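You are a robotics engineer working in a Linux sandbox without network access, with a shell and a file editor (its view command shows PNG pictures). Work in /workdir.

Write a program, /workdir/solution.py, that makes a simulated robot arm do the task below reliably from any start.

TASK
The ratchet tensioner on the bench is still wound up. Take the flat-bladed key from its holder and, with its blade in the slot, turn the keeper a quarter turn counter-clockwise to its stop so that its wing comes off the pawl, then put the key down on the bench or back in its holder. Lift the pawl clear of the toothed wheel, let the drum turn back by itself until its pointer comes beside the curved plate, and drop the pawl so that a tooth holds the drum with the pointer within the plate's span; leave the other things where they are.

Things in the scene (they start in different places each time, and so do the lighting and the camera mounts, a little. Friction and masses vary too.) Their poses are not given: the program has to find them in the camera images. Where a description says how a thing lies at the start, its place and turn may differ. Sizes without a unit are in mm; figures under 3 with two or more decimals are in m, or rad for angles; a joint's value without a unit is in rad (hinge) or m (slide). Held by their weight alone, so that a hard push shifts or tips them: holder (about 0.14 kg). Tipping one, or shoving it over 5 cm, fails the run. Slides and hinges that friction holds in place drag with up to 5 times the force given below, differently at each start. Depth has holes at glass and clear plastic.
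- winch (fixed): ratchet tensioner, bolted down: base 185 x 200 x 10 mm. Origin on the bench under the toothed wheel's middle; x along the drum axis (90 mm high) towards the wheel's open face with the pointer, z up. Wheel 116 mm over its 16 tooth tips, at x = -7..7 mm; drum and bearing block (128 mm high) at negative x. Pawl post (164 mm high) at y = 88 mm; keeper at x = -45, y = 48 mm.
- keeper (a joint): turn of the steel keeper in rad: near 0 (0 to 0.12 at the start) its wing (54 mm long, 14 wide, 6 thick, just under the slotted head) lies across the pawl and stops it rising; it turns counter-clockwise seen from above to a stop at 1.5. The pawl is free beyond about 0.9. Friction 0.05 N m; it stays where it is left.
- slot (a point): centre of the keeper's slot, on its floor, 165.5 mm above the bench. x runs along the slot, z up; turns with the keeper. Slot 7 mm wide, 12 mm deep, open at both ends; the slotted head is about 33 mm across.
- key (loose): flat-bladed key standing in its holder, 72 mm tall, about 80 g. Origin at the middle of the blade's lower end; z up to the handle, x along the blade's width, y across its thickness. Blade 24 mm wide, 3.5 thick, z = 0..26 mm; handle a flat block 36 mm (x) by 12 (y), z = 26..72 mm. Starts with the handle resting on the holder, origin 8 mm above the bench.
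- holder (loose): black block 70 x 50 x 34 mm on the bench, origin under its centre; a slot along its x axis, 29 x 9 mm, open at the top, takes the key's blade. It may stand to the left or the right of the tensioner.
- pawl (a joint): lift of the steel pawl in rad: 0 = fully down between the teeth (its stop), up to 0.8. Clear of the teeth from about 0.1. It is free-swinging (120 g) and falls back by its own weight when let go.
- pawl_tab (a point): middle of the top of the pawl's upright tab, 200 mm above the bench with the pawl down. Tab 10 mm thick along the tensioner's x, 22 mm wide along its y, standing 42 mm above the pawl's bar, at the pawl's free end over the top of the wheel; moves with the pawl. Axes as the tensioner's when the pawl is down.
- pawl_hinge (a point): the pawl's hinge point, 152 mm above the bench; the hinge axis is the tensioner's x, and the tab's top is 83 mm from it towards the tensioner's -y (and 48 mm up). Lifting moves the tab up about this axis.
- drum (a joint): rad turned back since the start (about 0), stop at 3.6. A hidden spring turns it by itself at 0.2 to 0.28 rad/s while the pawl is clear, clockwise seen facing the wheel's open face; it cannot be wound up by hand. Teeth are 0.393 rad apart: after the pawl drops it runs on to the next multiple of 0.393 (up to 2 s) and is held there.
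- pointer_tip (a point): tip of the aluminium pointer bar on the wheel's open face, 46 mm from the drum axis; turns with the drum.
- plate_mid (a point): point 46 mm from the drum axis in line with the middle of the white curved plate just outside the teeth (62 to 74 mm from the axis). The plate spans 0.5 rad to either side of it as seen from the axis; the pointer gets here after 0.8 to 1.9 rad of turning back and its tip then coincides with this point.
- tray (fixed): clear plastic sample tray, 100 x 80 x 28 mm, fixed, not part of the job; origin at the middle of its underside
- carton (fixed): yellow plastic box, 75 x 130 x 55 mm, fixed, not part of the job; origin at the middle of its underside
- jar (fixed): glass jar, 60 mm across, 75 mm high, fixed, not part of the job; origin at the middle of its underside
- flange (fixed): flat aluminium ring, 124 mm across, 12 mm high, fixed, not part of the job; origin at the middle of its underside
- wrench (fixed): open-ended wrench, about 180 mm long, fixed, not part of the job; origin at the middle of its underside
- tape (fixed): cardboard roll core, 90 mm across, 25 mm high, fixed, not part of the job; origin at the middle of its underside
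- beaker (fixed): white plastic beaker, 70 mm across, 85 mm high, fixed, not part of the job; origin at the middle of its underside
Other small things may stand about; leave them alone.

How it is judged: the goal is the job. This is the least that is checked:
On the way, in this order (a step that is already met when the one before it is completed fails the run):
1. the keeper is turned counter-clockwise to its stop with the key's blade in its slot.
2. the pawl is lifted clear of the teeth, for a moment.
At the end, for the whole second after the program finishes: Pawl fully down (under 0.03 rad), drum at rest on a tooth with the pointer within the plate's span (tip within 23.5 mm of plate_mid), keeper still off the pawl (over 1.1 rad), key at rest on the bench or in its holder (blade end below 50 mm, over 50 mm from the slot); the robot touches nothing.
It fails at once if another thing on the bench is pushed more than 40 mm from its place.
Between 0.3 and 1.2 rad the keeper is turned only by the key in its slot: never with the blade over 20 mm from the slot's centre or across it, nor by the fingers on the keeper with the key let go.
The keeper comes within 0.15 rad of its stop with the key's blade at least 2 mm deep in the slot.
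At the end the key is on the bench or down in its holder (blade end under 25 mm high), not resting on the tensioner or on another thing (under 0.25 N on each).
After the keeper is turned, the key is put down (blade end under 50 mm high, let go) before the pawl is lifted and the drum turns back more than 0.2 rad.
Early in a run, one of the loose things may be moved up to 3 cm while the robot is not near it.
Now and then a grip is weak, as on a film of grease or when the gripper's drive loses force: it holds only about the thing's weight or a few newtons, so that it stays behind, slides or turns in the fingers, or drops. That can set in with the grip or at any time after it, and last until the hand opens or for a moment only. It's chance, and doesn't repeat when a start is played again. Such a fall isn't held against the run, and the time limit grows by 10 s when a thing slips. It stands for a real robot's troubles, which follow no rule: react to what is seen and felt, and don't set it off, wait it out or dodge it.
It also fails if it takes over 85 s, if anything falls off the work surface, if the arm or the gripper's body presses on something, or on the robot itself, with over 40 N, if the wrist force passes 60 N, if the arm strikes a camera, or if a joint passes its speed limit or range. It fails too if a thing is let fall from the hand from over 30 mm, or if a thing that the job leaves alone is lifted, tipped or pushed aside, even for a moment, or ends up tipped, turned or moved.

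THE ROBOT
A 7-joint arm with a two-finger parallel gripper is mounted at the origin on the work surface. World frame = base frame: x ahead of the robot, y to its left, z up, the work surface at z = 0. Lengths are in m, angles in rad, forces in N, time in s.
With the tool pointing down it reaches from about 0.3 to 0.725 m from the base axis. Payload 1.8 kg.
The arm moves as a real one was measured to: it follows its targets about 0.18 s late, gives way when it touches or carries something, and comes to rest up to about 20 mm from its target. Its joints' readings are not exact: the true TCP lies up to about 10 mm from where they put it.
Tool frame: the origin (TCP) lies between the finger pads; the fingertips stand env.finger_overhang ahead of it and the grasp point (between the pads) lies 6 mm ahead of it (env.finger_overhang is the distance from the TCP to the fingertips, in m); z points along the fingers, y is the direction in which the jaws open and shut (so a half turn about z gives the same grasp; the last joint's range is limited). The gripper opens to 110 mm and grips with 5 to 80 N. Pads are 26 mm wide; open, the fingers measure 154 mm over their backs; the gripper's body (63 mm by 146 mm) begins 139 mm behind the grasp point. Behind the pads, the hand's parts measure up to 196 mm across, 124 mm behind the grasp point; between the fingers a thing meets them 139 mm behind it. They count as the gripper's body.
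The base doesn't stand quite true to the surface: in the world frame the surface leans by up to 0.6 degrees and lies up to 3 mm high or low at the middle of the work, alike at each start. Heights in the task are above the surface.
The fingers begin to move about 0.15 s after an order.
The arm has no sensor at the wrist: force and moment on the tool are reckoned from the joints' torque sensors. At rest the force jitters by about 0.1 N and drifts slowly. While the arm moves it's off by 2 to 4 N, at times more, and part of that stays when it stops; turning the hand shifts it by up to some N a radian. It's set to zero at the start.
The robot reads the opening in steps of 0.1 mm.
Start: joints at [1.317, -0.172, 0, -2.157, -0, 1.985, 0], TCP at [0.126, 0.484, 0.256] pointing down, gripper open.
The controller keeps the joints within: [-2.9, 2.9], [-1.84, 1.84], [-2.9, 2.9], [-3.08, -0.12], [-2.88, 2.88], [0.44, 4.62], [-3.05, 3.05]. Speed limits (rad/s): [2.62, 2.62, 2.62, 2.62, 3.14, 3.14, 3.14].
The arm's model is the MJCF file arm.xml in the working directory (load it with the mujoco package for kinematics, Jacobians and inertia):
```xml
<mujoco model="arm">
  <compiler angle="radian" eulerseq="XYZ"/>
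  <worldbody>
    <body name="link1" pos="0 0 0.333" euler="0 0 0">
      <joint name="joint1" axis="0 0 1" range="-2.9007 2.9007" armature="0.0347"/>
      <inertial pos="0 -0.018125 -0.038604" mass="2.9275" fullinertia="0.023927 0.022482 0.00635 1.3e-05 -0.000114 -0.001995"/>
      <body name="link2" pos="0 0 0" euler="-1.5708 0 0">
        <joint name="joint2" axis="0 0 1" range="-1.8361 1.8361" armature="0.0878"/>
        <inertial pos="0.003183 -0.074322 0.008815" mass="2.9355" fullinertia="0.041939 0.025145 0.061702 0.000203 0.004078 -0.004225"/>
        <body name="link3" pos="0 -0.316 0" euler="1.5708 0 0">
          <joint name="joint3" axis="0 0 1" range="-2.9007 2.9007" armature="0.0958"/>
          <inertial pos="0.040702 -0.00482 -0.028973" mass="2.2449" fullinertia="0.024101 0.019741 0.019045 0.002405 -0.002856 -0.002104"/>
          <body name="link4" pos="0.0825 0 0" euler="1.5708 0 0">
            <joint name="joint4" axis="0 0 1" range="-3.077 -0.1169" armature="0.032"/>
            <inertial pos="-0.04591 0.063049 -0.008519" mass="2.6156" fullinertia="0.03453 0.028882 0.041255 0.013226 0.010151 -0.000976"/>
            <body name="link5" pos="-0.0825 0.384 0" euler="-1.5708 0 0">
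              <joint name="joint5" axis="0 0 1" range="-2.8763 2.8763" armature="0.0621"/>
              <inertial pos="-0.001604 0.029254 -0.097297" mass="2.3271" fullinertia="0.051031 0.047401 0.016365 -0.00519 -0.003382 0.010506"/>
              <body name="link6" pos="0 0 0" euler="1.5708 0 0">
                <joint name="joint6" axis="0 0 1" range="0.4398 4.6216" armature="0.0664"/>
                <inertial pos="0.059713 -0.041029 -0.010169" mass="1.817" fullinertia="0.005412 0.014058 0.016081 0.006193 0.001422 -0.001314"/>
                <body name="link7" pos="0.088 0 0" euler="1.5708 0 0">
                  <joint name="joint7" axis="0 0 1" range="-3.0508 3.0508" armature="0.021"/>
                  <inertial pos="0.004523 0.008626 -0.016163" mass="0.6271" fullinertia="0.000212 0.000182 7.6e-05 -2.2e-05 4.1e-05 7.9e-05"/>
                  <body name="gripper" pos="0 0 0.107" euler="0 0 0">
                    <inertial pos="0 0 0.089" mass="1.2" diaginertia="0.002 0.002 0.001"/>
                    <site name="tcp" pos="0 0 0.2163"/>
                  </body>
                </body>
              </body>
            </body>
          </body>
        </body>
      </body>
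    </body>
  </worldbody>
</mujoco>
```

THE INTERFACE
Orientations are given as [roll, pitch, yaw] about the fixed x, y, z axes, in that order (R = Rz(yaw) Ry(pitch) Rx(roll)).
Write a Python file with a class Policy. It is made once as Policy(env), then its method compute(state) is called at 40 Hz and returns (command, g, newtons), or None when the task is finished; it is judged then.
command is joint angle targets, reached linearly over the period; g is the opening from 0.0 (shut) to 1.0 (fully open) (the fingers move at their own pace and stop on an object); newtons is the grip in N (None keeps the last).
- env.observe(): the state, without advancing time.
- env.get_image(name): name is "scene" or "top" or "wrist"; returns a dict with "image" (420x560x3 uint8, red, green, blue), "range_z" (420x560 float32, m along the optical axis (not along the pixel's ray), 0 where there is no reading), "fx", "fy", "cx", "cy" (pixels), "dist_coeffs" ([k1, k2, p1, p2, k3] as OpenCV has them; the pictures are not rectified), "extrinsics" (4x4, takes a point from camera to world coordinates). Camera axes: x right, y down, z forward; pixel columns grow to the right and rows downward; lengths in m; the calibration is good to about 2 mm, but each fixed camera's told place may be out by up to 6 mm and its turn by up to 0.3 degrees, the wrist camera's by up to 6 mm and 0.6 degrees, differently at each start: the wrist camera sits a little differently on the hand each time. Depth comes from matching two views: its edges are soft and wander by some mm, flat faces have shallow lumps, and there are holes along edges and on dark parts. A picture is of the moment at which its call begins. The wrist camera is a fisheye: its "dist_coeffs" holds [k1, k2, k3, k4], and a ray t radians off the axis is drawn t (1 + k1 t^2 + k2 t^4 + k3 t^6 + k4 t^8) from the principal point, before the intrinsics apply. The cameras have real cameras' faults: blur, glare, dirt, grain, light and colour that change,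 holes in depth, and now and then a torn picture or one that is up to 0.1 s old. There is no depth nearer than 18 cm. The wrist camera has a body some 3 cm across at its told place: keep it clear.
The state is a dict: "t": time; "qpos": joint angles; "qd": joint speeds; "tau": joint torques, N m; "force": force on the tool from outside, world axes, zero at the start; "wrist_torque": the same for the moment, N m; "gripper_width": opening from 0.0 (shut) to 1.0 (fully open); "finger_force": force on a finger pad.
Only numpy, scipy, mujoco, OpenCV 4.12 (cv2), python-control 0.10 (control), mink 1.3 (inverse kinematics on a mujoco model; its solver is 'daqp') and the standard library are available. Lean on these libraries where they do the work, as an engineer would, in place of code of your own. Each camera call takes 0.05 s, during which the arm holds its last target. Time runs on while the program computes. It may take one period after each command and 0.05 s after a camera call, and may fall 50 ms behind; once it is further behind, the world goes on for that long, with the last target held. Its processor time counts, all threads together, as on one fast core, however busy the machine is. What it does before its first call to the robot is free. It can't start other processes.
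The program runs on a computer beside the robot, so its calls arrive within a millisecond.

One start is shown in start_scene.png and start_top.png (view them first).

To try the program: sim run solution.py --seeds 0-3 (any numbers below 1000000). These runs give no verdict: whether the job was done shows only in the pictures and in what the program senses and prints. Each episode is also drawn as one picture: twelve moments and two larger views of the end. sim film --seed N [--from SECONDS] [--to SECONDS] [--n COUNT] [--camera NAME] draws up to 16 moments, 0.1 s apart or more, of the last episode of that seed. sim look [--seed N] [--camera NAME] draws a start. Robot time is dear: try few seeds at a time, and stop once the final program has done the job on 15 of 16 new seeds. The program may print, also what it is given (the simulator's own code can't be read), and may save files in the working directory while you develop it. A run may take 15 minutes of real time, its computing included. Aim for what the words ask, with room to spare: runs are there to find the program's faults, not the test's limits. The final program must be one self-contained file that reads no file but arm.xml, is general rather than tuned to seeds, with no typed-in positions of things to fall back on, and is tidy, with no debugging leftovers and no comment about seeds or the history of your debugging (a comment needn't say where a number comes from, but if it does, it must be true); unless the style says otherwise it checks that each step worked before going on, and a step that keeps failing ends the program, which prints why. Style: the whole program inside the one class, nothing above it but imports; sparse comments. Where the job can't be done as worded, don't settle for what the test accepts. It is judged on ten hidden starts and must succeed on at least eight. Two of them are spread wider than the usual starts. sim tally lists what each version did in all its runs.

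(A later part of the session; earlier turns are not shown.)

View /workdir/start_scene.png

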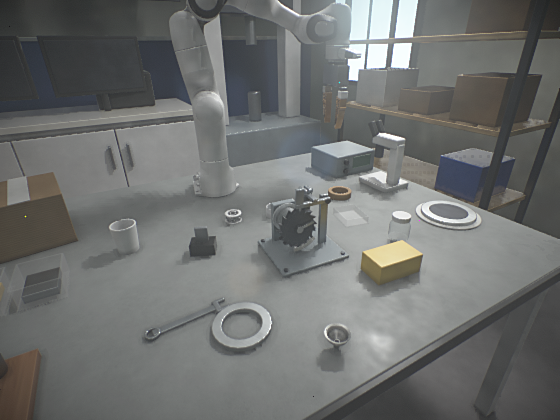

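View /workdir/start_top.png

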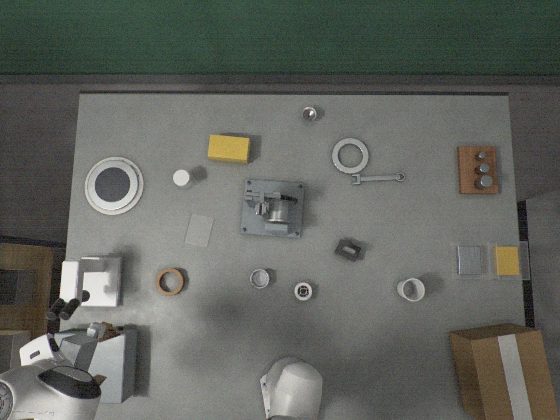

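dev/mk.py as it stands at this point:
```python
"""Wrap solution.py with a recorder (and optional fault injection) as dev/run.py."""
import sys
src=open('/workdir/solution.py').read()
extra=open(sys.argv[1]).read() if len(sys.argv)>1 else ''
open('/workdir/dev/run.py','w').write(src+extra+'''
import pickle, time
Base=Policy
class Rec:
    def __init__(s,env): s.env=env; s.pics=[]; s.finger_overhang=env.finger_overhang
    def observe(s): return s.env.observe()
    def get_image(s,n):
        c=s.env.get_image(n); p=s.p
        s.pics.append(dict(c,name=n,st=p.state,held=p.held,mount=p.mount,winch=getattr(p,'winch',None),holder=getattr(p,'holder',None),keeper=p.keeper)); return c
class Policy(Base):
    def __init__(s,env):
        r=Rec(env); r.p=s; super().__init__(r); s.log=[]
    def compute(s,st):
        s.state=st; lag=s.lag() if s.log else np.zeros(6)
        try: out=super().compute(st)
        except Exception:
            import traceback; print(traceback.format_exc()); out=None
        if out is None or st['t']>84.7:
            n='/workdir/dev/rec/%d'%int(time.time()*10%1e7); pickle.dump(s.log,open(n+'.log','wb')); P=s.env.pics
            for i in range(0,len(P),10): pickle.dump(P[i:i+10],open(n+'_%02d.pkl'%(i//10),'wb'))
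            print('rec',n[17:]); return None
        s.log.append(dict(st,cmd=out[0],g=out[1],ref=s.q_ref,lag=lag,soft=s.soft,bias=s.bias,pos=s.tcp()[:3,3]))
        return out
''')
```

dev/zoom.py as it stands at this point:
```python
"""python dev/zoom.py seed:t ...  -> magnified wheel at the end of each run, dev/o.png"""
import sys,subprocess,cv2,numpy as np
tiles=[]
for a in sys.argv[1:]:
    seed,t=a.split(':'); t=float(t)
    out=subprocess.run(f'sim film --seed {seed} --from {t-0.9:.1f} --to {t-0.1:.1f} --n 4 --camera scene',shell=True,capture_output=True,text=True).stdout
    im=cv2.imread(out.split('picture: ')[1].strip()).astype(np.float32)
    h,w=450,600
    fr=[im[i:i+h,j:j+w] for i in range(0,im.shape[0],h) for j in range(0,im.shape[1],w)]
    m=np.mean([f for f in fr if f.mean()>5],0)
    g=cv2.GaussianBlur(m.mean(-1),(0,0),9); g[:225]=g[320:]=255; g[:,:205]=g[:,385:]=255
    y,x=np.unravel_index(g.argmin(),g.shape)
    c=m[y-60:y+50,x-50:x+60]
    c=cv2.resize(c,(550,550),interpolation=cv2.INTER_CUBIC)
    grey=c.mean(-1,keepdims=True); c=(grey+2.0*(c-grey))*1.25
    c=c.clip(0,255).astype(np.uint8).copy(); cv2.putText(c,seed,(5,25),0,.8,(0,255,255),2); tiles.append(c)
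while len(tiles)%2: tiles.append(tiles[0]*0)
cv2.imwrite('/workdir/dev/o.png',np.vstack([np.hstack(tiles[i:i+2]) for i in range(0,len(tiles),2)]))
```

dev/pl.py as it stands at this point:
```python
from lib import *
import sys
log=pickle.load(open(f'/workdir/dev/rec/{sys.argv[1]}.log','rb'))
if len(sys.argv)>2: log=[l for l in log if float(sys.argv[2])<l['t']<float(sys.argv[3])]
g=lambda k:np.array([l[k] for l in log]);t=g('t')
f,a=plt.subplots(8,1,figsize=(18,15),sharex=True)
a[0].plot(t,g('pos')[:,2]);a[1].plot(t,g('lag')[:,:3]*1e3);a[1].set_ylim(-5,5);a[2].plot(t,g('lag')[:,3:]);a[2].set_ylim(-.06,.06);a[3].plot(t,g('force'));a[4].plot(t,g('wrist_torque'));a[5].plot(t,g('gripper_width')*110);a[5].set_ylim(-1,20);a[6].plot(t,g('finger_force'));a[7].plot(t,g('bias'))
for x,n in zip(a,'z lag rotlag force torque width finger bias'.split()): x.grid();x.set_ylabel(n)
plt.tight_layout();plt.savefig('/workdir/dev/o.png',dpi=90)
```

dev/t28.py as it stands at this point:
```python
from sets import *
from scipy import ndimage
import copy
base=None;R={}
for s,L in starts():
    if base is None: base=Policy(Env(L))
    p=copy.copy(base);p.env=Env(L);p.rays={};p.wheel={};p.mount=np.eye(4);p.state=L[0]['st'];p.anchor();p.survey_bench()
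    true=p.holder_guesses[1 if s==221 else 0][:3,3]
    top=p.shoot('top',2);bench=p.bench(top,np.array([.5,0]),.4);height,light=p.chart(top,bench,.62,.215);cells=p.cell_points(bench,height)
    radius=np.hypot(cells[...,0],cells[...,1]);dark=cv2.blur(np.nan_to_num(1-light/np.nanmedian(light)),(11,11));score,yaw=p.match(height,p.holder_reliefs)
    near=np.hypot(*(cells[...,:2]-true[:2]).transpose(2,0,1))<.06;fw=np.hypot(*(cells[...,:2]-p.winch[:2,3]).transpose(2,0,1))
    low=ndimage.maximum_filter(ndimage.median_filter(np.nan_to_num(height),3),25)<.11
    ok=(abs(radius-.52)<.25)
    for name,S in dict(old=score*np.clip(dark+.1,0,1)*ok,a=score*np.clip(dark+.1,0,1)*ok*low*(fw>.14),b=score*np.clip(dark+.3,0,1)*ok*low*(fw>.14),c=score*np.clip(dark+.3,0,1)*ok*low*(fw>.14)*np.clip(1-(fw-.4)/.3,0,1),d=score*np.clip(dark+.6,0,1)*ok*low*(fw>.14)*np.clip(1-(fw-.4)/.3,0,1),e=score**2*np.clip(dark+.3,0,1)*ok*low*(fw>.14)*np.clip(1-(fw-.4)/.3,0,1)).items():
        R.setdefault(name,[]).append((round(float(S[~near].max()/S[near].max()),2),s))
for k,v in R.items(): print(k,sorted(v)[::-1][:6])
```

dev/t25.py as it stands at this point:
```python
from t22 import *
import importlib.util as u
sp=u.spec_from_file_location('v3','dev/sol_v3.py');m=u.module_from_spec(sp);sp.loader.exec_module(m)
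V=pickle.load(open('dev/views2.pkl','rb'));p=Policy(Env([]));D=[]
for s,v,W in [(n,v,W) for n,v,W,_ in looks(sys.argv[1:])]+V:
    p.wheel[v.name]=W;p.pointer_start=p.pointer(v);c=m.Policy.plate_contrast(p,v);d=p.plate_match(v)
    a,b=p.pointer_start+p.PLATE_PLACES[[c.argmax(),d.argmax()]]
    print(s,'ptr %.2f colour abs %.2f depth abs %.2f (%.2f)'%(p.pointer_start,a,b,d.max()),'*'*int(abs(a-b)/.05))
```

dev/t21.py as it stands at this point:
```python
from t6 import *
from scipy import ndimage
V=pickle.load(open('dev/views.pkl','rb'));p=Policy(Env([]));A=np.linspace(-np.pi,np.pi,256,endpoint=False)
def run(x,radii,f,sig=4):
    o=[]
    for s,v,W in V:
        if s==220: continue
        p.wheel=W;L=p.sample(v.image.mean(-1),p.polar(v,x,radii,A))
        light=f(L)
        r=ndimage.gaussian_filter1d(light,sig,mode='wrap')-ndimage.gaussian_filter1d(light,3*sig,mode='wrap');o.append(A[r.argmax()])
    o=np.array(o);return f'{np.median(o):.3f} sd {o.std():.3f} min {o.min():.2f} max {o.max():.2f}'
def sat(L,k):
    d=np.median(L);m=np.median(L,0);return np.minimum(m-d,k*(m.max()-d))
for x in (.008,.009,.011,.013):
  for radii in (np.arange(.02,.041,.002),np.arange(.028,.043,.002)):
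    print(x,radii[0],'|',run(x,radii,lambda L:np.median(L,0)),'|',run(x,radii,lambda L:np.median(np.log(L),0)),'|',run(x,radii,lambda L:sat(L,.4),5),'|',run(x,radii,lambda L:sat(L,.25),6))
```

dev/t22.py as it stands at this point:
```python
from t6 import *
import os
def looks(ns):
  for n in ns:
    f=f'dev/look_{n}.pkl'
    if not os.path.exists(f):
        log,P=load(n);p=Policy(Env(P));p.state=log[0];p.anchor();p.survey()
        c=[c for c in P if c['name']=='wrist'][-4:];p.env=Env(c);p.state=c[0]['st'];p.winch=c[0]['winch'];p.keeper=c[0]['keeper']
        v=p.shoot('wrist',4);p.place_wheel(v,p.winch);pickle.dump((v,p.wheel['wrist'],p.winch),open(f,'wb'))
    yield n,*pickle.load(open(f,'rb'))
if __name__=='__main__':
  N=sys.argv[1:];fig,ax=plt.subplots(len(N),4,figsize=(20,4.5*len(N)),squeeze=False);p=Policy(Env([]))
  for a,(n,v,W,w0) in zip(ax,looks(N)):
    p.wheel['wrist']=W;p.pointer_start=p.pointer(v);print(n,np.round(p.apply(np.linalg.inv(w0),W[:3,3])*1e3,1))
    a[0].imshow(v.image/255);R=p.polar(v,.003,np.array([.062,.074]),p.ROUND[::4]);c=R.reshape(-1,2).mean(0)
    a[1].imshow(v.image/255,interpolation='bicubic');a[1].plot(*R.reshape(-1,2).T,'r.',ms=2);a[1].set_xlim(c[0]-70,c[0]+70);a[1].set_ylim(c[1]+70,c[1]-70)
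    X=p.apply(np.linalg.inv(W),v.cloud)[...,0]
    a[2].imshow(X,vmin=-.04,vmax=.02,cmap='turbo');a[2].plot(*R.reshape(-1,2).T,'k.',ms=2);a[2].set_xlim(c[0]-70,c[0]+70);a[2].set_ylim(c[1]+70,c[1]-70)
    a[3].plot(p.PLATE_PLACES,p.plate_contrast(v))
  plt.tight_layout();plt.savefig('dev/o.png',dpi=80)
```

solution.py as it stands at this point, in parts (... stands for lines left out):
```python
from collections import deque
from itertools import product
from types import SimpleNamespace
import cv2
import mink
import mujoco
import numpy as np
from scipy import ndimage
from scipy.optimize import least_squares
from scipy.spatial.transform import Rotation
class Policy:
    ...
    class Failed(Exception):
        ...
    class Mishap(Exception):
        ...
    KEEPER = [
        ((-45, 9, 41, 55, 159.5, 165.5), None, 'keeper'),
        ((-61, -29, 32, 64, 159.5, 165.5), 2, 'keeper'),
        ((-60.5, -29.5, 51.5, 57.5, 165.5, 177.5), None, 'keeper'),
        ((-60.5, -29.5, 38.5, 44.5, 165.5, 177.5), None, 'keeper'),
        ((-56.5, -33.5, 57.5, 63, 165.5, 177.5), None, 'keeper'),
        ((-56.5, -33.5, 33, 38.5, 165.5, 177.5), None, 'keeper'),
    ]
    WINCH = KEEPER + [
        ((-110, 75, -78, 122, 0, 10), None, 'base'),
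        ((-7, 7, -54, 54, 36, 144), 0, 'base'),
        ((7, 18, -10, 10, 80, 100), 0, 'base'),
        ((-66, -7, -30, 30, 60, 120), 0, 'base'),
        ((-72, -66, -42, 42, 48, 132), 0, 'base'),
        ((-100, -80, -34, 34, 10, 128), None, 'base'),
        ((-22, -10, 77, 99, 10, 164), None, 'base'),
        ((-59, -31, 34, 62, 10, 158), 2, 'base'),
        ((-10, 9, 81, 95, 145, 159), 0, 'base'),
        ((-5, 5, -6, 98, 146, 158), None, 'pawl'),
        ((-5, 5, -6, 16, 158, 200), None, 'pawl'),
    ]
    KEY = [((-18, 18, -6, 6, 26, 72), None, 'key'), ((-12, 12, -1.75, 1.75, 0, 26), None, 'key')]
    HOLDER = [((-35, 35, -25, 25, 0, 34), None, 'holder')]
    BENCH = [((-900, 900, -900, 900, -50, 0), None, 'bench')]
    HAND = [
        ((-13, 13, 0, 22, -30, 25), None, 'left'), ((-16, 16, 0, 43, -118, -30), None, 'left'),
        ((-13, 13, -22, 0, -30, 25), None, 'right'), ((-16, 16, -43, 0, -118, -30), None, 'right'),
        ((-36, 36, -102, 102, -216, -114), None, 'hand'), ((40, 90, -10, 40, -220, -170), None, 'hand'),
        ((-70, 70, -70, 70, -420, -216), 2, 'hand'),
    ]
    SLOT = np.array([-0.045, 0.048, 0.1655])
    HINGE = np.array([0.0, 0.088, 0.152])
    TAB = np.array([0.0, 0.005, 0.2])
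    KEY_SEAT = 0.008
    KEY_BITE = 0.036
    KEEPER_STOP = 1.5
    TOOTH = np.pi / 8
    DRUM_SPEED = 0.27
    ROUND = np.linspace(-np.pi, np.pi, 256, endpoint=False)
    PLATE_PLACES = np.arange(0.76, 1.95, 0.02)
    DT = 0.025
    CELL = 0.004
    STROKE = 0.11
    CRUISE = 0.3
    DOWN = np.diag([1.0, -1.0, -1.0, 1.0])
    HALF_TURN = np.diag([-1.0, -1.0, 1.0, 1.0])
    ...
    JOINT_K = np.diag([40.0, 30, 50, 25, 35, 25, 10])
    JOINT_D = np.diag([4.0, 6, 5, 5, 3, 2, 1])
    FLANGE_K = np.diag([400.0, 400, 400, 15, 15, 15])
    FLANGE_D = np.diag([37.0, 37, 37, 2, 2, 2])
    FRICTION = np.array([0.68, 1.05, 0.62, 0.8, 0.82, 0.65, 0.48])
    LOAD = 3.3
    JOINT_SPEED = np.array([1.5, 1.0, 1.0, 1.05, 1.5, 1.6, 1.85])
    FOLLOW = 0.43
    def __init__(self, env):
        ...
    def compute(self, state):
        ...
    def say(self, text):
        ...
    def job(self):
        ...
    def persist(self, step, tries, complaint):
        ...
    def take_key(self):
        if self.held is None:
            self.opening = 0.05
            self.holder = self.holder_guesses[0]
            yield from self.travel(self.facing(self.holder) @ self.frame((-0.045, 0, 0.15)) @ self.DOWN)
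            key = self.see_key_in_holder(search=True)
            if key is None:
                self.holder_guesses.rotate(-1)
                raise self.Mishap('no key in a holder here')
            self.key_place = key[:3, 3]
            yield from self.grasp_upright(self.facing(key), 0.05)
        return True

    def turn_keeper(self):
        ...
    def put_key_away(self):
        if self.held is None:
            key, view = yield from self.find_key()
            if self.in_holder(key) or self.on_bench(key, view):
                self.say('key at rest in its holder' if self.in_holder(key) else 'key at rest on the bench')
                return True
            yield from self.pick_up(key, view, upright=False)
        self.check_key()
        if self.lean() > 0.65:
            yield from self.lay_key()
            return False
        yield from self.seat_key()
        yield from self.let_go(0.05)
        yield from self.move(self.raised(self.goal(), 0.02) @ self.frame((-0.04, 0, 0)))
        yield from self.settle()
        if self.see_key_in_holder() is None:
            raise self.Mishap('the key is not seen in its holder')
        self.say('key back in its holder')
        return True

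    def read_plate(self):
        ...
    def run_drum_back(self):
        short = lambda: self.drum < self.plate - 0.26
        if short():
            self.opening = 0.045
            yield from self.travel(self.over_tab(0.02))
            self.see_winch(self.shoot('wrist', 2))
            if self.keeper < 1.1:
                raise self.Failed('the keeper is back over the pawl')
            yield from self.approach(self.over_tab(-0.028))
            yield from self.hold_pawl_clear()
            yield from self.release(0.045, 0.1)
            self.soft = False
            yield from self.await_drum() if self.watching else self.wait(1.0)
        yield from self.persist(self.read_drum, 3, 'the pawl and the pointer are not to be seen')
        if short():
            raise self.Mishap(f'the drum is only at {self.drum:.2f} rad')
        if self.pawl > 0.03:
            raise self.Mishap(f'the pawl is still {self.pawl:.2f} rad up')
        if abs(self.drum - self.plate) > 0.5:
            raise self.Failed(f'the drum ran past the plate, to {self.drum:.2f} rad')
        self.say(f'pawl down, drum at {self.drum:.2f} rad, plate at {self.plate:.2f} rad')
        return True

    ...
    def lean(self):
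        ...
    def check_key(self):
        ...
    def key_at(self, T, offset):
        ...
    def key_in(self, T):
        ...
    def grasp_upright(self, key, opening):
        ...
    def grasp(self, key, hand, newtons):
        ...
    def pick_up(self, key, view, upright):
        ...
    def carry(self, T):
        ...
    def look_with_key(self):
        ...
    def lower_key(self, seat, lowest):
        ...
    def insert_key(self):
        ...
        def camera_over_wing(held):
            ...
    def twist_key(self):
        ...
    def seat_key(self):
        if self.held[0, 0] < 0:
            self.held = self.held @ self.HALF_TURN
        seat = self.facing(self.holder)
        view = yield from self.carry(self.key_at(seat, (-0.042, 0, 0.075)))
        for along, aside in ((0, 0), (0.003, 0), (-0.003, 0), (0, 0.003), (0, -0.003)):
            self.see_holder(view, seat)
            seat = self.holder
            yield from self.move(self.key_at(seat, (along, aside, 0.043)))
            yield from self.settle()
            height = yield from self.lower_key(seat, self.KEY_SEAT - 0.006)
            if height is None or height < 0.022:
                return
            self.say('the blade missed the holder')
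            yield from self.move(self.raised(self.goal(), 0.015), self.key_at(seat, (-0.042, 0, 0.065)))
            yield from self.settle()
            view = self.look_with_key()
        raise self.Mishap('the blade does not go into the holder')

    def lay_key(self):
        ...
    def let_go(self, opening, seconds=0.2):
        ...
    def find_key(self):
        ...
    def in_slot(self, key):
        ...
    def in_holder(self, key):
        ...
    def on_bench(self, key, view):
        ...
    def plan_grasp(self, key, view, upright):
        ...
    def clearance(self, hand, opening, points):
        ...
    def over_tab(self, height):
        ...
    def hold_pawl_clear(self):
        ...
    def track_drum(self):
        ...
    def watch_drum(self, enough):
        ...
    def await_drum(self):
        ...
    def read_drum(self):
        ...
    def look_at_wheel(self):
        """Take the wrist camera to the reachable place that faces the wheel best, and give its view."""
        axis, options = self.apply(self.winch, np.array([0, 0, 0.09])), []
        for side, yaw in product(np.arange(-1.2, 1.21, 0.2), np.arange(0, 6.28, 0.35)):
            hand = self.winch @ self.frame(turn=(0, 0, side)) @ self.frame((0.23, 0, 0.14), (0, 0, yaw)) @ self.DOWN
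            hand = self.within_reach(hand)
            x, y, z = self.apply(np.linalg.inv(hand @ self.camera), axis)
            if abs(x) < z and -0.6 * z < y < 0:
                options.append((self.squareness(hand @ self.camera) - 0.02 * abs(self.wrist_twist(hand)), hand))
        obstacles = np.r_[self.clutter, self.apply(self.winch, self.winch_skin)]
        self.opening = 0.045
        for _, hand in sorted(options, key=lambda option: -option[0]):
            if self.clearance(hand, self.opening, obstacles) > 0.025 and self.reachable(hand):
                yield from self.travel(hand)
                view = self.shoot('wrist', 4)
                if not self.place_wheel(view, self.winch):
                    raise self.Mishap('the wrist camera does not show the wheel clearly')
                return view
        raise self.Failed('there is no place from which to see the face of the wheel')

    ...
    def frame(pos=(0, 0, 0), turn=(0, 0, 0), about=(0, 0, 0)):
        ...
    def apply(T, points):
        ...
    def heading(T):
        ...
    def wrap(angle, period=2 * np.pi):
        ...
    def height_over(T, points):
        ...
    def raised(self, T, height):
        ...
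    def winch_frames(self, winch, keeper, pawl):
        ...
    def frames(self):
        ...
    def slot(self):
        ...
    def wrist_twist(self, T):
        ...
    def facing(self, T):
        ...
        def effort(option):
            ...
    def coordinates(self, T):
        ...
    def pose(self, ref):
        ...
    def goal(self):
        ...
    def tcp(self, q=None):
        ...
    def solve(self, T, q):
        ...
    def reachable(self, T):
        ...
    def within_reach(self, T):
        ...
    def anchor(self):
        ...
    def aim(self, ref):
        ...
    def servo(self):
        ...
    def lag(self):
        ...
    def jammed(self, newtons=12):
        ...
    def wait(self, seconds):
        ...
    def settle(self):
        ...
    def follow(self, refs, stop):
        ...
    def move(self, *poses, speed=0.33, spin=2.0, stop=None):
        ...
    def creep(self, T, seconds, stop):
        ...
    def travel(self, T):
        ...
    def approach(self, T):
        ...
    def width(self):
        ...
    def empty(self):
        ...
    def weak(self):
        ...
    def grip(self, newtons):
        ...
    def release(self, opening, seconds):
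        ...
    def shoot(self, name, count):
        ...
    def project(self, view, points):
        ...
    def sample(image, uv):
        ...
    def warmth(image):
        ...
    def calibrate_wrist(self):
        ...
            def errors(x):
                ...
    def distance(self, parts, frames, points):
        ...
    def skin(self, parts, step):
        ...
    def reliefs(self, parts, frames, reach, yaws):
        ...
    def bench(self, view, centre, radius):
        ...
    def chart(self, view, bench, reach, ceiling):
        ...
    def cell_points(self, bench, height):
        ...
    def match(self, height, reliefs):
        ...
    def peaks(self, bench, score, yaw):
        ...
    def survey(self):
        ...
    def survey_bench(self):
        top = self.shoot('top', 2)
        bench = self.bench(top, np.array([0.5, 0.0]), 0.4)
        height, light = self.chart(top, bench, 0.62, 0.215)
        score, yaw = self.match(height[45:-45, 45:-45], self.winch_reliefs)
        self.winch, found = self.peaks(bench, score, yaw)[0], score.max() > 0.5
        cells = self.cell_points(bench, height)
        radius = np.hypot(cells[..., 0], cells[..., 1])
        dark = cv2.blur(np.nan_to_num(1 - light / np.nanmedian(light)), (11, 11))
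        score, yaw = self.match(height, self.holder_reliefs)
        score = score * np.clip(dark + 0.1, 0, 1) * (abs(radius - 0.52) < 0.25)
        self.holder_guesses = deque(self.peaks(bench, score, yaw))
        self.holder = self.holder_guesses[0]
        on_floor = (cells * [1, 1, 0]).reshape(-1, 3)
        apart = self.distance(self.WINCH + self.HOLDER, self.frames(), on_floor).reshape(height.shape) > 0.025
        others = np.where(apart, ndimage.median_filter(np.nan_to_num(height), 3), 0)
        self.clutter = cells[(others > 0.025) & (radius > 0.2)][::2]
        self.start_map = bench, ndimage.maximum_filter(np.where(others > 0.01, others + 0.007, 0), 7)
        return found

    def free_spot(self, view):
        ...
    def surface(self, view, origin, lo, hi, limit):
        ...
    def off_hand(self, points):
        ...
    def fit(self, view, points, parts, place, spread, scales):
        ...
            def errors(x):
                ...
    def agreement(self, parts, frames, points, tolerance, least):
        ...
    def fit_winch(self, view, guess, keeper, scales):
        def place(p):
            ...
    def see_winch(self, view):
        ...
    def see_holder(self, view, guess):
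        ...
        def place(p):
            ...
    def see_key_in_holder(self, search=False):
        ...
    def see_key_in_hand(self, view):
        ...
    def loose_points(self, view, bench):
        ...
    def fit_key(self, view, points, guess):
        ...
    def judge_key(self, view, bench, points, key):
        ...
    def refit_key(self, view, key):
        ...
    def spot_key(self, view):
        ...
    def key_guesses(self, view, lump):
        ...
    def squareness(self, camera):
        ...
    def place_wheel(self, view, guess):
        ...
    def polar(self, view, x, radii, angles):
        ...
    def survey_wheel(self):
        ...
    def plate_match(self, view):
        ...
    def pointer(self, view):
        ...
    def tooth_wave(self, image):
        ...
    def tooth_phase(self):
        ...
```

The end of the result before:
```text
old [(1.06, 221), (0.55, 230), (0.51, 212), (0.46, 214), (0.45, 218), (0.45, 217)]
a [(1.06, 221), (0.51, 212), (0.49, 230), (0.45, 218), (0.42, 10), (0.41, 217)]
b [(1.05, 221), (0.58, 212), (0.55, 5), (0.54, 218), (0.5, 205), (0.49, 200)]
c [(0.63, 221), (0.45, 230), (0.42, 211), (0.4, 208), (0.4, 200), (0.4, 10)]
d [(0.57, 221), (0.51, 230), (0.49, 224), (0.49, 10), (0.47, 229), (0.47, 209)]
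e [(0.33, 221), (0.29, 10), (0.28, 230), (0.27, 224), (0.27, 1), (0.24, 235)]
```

```bash
cd /workdir && python - <<'E'
s=open('solution.py').read()
def r(a,b):
    global s
    assert s.count(a)==1,a
    s=s.replace(a,b)
r("""        dark = cv2.blur(np.nan_to_num(1 - light / np.nanmedian(light)), (11, 11))
        score, yaw = self.match(height, self.holder_reliefs)
        score = score * np.clip(dark + 0.1, 0, 1) * (abs(radius - 0.52) < 0.25)
        self.holder_guesses = deque(self.peaks(bench, score, yaw))
""","""        from_winch = np.linalg.norm(cells[..., :2] - self.winch[:2, 3], axis=-1)
        solid = ndimage.median_filter(np.nan_to_num(height), 3)
        free = (abs(radius - 0.52) < 0.25) & (from_winch > 0.19) & (ndimage.maximum_filter(solid, 25) < 0.11)
        dark = cv2.blur(np.nan_to_num(1 - light / np.nanmedian(light)), (11, 11))
        likely = free * np.clip(dark + 0.3, 0, 1) * np.interp(from_winch, (0.4, 0.7), (1, 0))
        score, yaw = self.match(height, self.holder_reliefs)
        self.holder_guesses = deque(self.peaks(bench, score ** 2 * likely, yaw))
""")
r("others = np.where(apart, ndimage.median_filter(np.nan_to_num(height), 3), 0)","others = np.where(apart, solid, 0)")
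r("""            self.opening = 0.05
            self.holder = self.holder_guesses[0]""","""            self.opening = 0.04
            self.holder = self.holder_guesses[0]""")
r("self.grasp_upright(self.facing(key), 0.05)","self.grasp_upright(self.facing(key), 0.04)")
r("""        yield from self.let_go(0.05)
""","""        yield from self.let_go(0.04)
""")
r("(-0.042, 0, 0.075)","(-0.042, 0, 0.09)")
r("(-0.042, 0, 0.065)","(-0.042, 0, 0.09)")
open('solution.py','w').write(s)
E
sed -i 's/true=p.holder_guesses\[1 if s==221 else 0\]/true=p.holder_guesses[0]/' dev/t28.py; python dev/t28.py | tail -1
python dev/mk.py dev/verb.py; sim run dev/run.py --seeds 105,220,221,203
```

```text
e [(0.33, 221), (0.29, 10), (0.28, 230), (0.27, 224), (0.27, 1), (0.24, 235)]
seed 105: ran (45.18 s, 1.65 s of it while the program computed)
  peaks (forces smoothed over 0.04 s; joint_speed as a share of its limit): {'wrist_N': 6.8, 'joint_speed': 0.64}
  printed:
      6.2 s    holder [ 533.3 -282.5   -1.1] 1.682 True
     12.8 s    slot [574.3  81.7 165.8] yaw 0.081 keeper 0.123 pawl -0.000
     14.5 s    slot [573.6  82.5 165.9] yaw 0.082 keeper 0.094 pawl 0.001
     16.8 s    touch -0.2
     20.4 s    felt True
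     22.1 s    slot [572.5  81.5 165.4] yaw 0.072 keeper 1.477 pawl -0.002
     22.1 s  keeper at 1.48 rad
     25.0 s    holder [ 533.9 -282.    -1.3] 1.639 True
     28.1 s    touch 8.3
     30.1 s    holder [ 533.  -280.    -1.2] 1.712 True
     30.1 s  key back in its holder
     33.9 s    slot [571.5  80.5 165. ] yaw 0.087 keeper 1.518 pawl 0.003
     40.9 s    drum at drop 0.97 for 1.18
     43.5 s    slot [571.3  80.6 165. ] yaw 0.081 keeper 1.492 pawl 0.001
     43.5 s  pointer at 1.23 rad in the scene camera
     43.5 s  pawl down, drum at 1.18 rad, plate at 1.04 rad
     43.5 s  done
    rec 2229359
seed 220: ran (59.51 s, 2.41 s of it while the program computed)
  peaks (forces smoothed over 0.04 s; joint_speed as a share of its limit): {'wrist_N': 9.19, 'joint_speed': 0.61}
  printed:
      5.6 s    holder [ 664.9 -244.1    1.3] 2.485 True
      8.5 s  the key slipped from the fingers
      9.7 s    holder [ 665.7 -247.4    1. ] 2.497 True
      9.7 s    key (array([ 0.66 , -0.252,  0.009]), array([-0.01,  0.14,  0.99]))
     16.0 s  the key sits 4 mm and 0.05 rad off its place in the fingers
     16.0 s    slot [565.3  29.4 166.8] yaw 0.781 keeper 0.092 pawl -0.007
     17.6 s    slot [565.3  29.4 166.4] yaw 0.781 keeper 0.122 pawl -0.007
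     20.0 s    touch -1.3
     23.5 s    felt True
     25.7 s    slot [564.3  28.1 166.7] yaw 0.771 keeper 1.549 pawl -0.008
     25.7 s  keeper at 1.55 rad
     29.6 s    holder [ 666.  -246.7    0.8] -0.707 True
     33.1 s    touch 6.0
     35.3 s    holder [ 6.652e+02 -2.459e+02  6.000e-01] -0.709 True
     35.3 s  key back in its holder
     43.8 s    slot [565.2  27.4 166.6] yaw 0.780 keeper 1.509 pawl -0.005
     52.5 s    slot [565.   27.2 166.7] yaw 0.786 keeper 1.442 pawl -0.006
     57.5 s  pointer at 1.30 rad in the wrist camera
     57.5 s  pawl down, drum at 1.18 rad, plate at 1.04 rad
     57.5 s  done
    rec 2229293
seed 221: ran (49.45 s, 1.9 s of it while the program computed)
  peaks (forces smoothed over 0.04 s; joint_speed as a share of its limit): {'wrist_N': 8.61, 'joint_speed': 0.48}
  printed:
      4.9 s    holder [360.4 331.    1. ] 1.485 True
     10.3 s    slot [467.   59.9 164.5] yaw 0.296 keeper 0.084 pawl 0.006
     12.2 s    slot [466.3  61.1 164.4] yaw 0.287 keeper 0.106 pawl 0.006
     15.0 s    touch None
     16.5 s  leaving the key in the slot to take it anew
     17.6 s    slot [467.   59.6 164.2] yaw 0.292 keeper 0.109 pawl 0.005
     17.6 s    key (array([0.469, 0.057, 0.165]), array([ 0.03, -0.07,  1.  ]))
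     24.4 s    felt False
     26.5 s    slot [466.7  59.9 163.9] yaw 0.285 keeper 1.487 pawl 0.002
     26.5 s  keeper at 1.49 rad
     29.8 s    holder [358.5 331.1   0.9] 1.505 True
     33.6 s    touch None
     36.2 s    holder [357.7 330.5   1. ] 1.534 True
     36.2 s  key back in its holder
     40.3 s    slot [465.7  59.4 163.4] yaw 0.295 keeper 1.536 pawl 0.005
     45.7 s    drum at drop 0.56 for 0.79
     47.7 s    slot [465.9  59.3 163.3] yaw 0.293 keeper 1.515 pawl 0.005
     47.7 s  pointer at 0.76 rad in the scene camera
     47.7 s  pawl down, drum at 0.79 rad, plate at 0.76 rad
     47.7 s  done
    rec 2229346
seed 203: ran (41.79 s, 1.54 s of it while the program computed)
  peaks (forces smoothed over 0.04 s; joint_speed as a share of its limit): {'wrist_N': 5.84, 'joint_speed': 0.6}
  printed:
      5.0 s    holder [574.1 201.5   0.9] 1.224 True
     11.2 s  the key sits 4 mm and 0.01 rad off its place in the fingers
     11.2 s    slot [560.5 -78.9 165.9] yaw -0.532 keeper 0.083 pawl -0.004
     13.1 s    slot [559.7 -77.3 165.4] yaw -0.525 keeper 0.043 pawl -0.003
     15.4 s    touch -0.9
     19.0 s    felt True
     20.7 s    slot [559.3 -79.1 164.9] yaw -0.543 keeper 1.492 pawl -0.007
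     20.7 s  keeper at 1.49 rad
     23.3 s    holder [574.1 202.    0.7] 1.190 True
     26.5 s    touch 7.5
     28.6 s    holder [573.3 200.3   0.7] 1.255 True
     28.6 s  key back in its holder
     32.7 s    slot [557.3 -79.4 163.9] yaw -0.529 keeper 1.465 pawl -0.004
     37.9 s    drum at drop 0.53 for 0.79
     40.2 s    slot [557.3 -79.6 163.9] yaw -0.527 keeper 1.529 pawl -0.004
     40.2 s  pointer at 0.76 rad in the scene camera
     40.2 s  pawl down, drum at 0.79 rad, plate at 0.86 rad
     40.2 s  done
    rec 2229215
seed 105 drawn, picture: /workdir/pics/film_80_105.png
seed 203 drawn, picture: /workdir/pics/film_80_203.png
seed 220 drawn, picture: /workdir/pics/film_80_220.png
seed 221 drawn, picture: /workdir/pics/film_80_221.png
4 run
```

```bash
cd /workdir && python dev/zoom.py 105:45.1 220:59.5 221:49.4 203:41.7 && cp dev/o.png dev/o2.png && python dev/pl.py 2229346 12 37
```

View /workdir/dev/o.png

View /workdir/dev/o2.png

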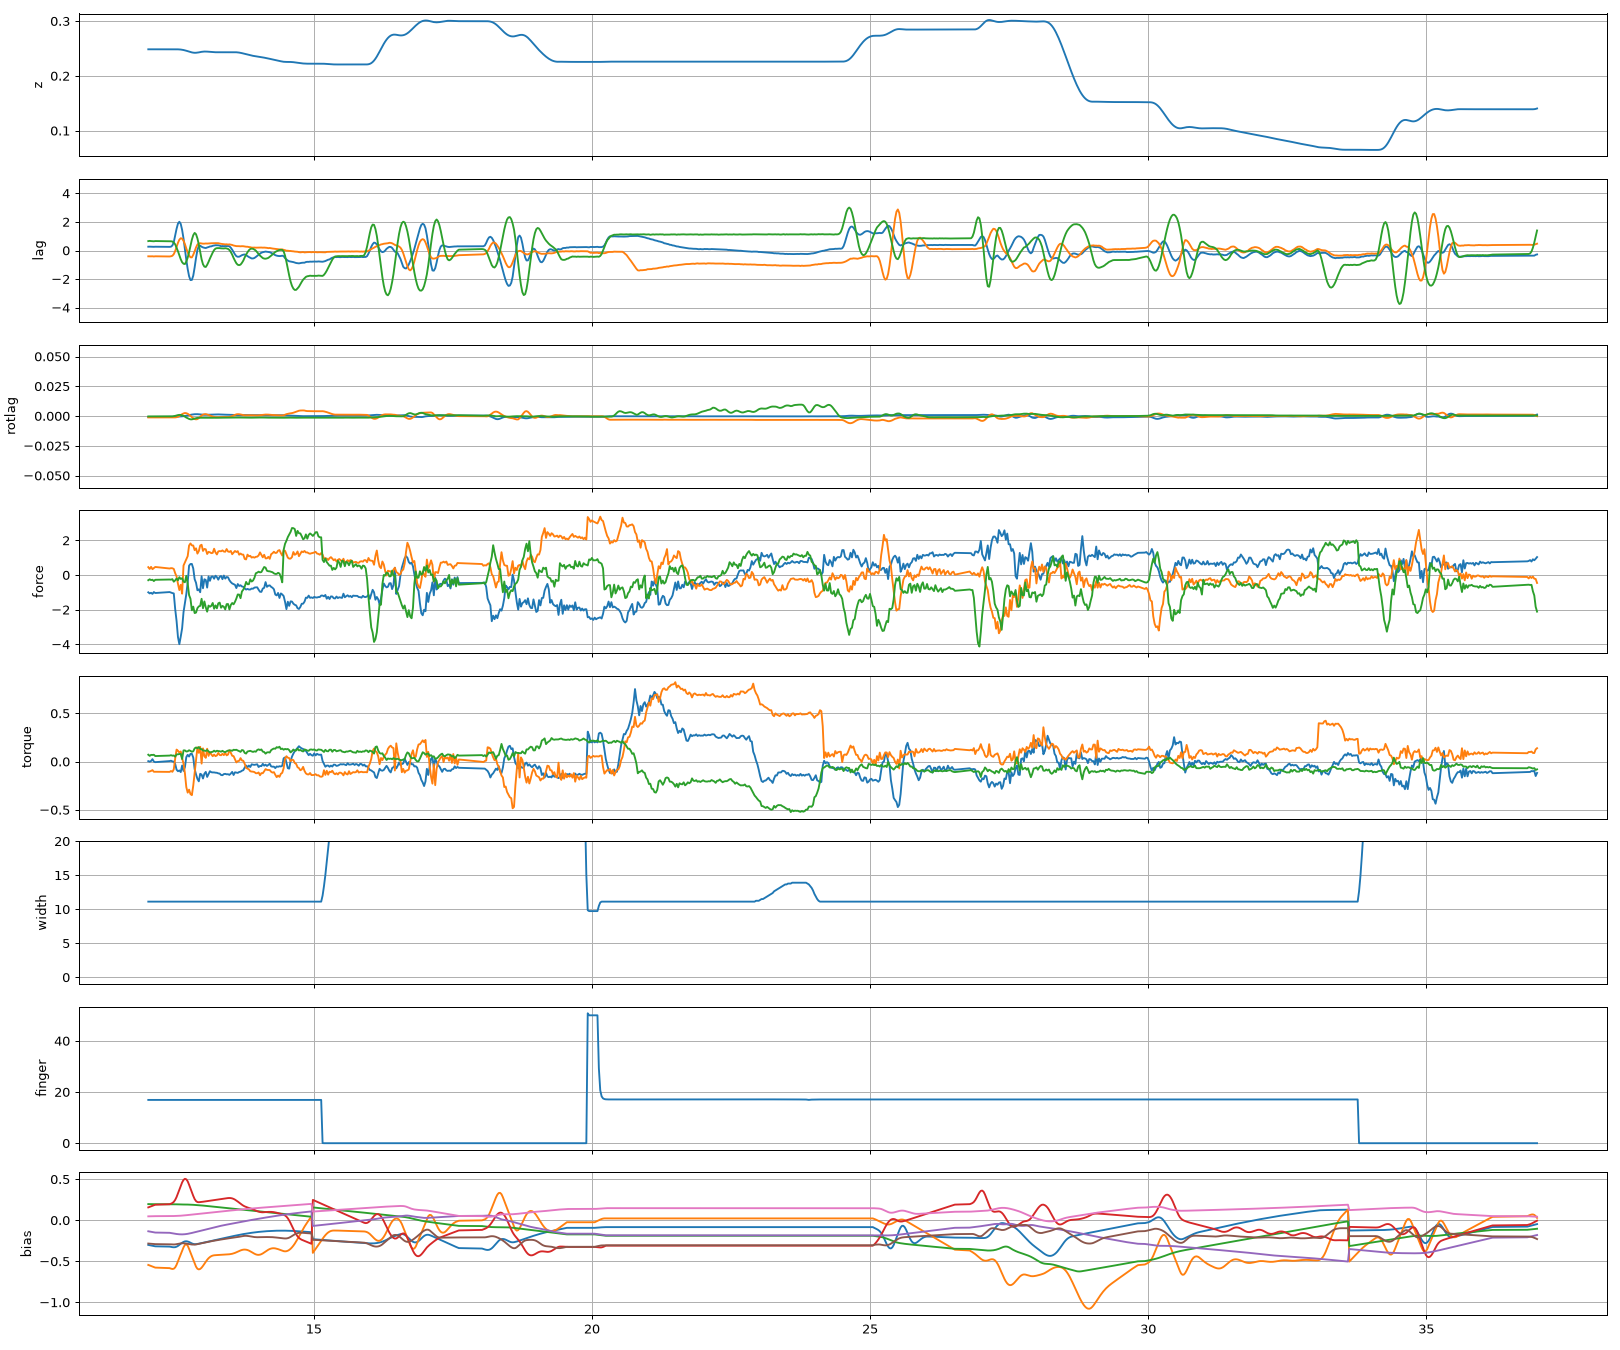

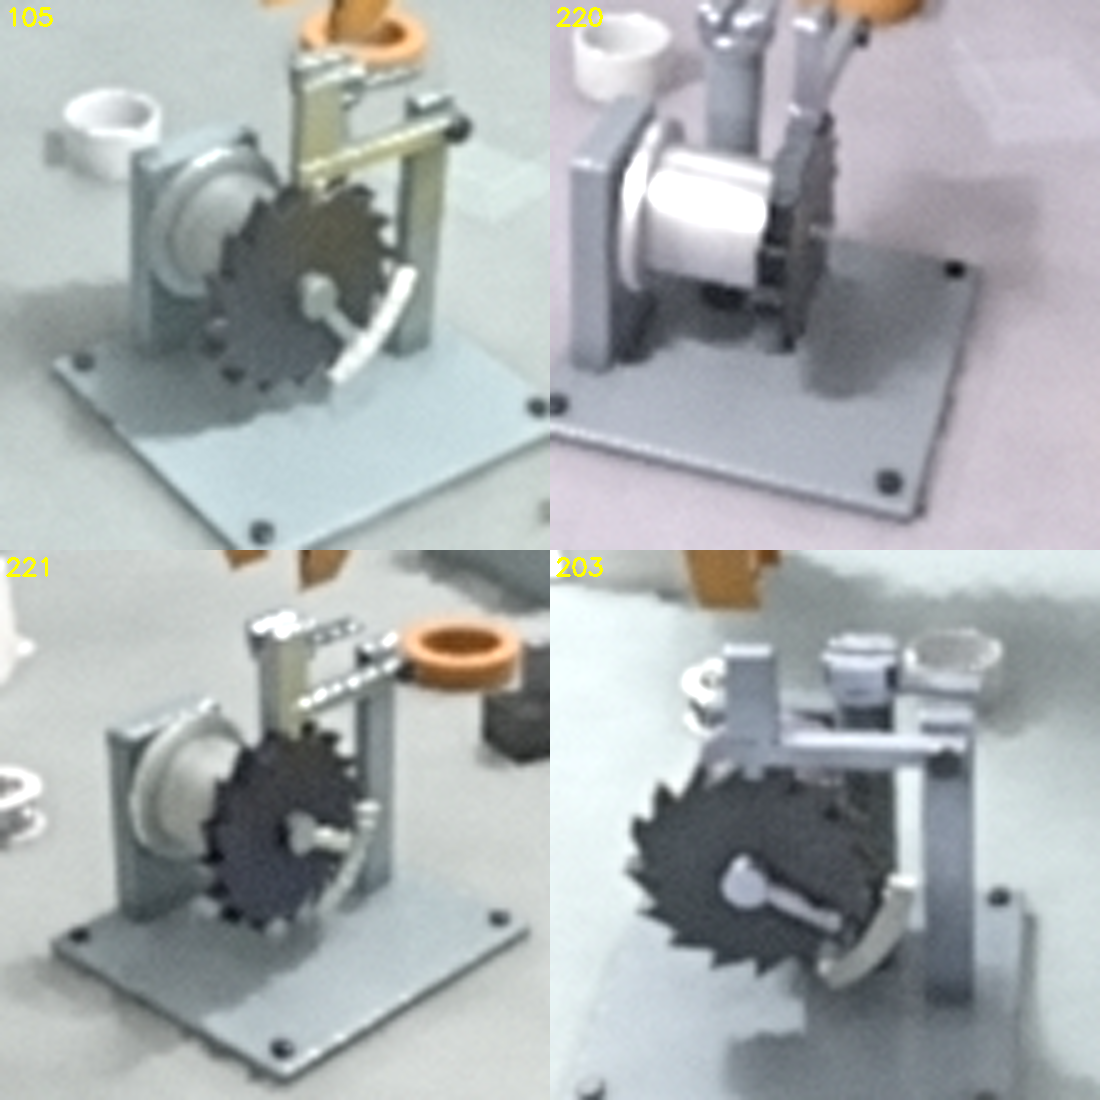

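```bash
cd /workdir && sed -i 's/p.plate_contrast/p.plate_match/' dev/t22.py && python dev/t22.py 2229293 && cat > dev/t29.py <<'E'
from t22 import *
from scipy import ndimage
V=pickle.load(open('dev/views2.pkl','rb'));p=Policy(Env([]));A=p.ROUND;Wv=[(n,v,W) for n,v,W,_ in looks([2223388,2223400,2223401,2223386,2229293])]
def run(V,x,k,sig):
    o=[]
    for s,v,W in V:
        p.wheel[v.name]=W;L=p.sample(v.image.mean(-1),p.polar(v,x,np.arange(.024,.043,.002),A));m=np.median(L,0);d=np.median(m)
        light=np.minimum(m-d,k*(m.max()-d))
        r=ndimage.gaussian_filter1d(light,sig,mode='wrap')-ndimage.gaussian_filter1d(light,3*sig,mode='wrap');o.append(A[r.argmax()])
    return np.array(o)
for x in (.009,.01,.011):
  for k,sig in ((1,4),(.5,4),(.5,6),(.35,5),(.35,7)):
    o=run(V,x,k,sig);print(x,k,sig,f'{np.median(o):.3f} sd {o.std():.3f} min {o.min():.2f} max {o.max():.2f}',np.round(run(Wv,x,k,sig)-[0,0,0,0,1.178],2))
E
python dev/t29.py
```

View /workdir/dev/o.png

```text
2229293 [ 7.  -5.7  2. ]
0.009 1 4 -0.221 sd 0.046 min -0.32 max -0.12 [-0.29 -0.22 -0.17 -0.22 -0.17]
0.009 0.5 4 -0.196 sd 0.044 min -0.29 max -0.12 [-0.22 -0.22 -0.2  -0.15 -0.17]
0.009 0.5 6 -0.196 sd 0.042 min -0.29 max -0.12 [-0.25 -0.22 -0.2  -0.22 -0.17]
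0.009 0.35 5 -0.196 sd 0.039 min -0.29 max -0.12 [-0.22 -0.22 -0.2  -0.2  -0.17]
0.009 0.35 7 -0.196 sd 0.040 min -0.29 max -0.12 [-0.25 -0.22 -0.22 -0.22 -0.17]
0.01 1 4 -0.245 sd 0.051 min -0.34 max -0.15 [-0.32 -0.25 -0.22 -0.29 -0.2 ]
0.01 0.5 4 -0.221 sd 0.044 min -0.32 max -0.15 [-0.27 -0.25 -0.22 -0.22 -0.2 ]
0.01 0.5 6 -0.221 sd 0.043 min -0.32 max -0.15 [-0.29 -0.27 -0.25 -0.29 -0.2 ]
0.01 0.35 5 -0.221 sd 0.041 min -0.32 max -0.15 [-0.27 -0.27 -0.25 -0.27 -0.2 ]
0.01 0.35 7 -0.221 sd 0.042 min -0.32 max -0.15 [-0.29 -0.27 -0.27 -0.29 -0.2 ]
0.011 1 4 -0.270 sd 0.052 min -0.37 max -0.20 [-0.37 -0.29 -0.27 -0.34 -0.22]
0.011 0.5 4 -0.245 sd 0.045 min -0.37 max -0.20 [-0.32 -0.29 -0.27 -0.29 -0.22]
0.011 0.5 6 -0.245 sd 0.045 min -0.34 max -0.17 [-0.32 -0.29 -0.29 -0.37 -0.22]
0.011 0.35 5 -0.245 sd 0.043 min -0.34 max -0.17 [-0.29 -0.29 -0.27 -0.34 -0.22]
0.011 0.35 7 -0.245 sd 0.045 min -0.34 max -0.17 [-0.32 -0.29 -0.29 -0.37 -0.22]
```

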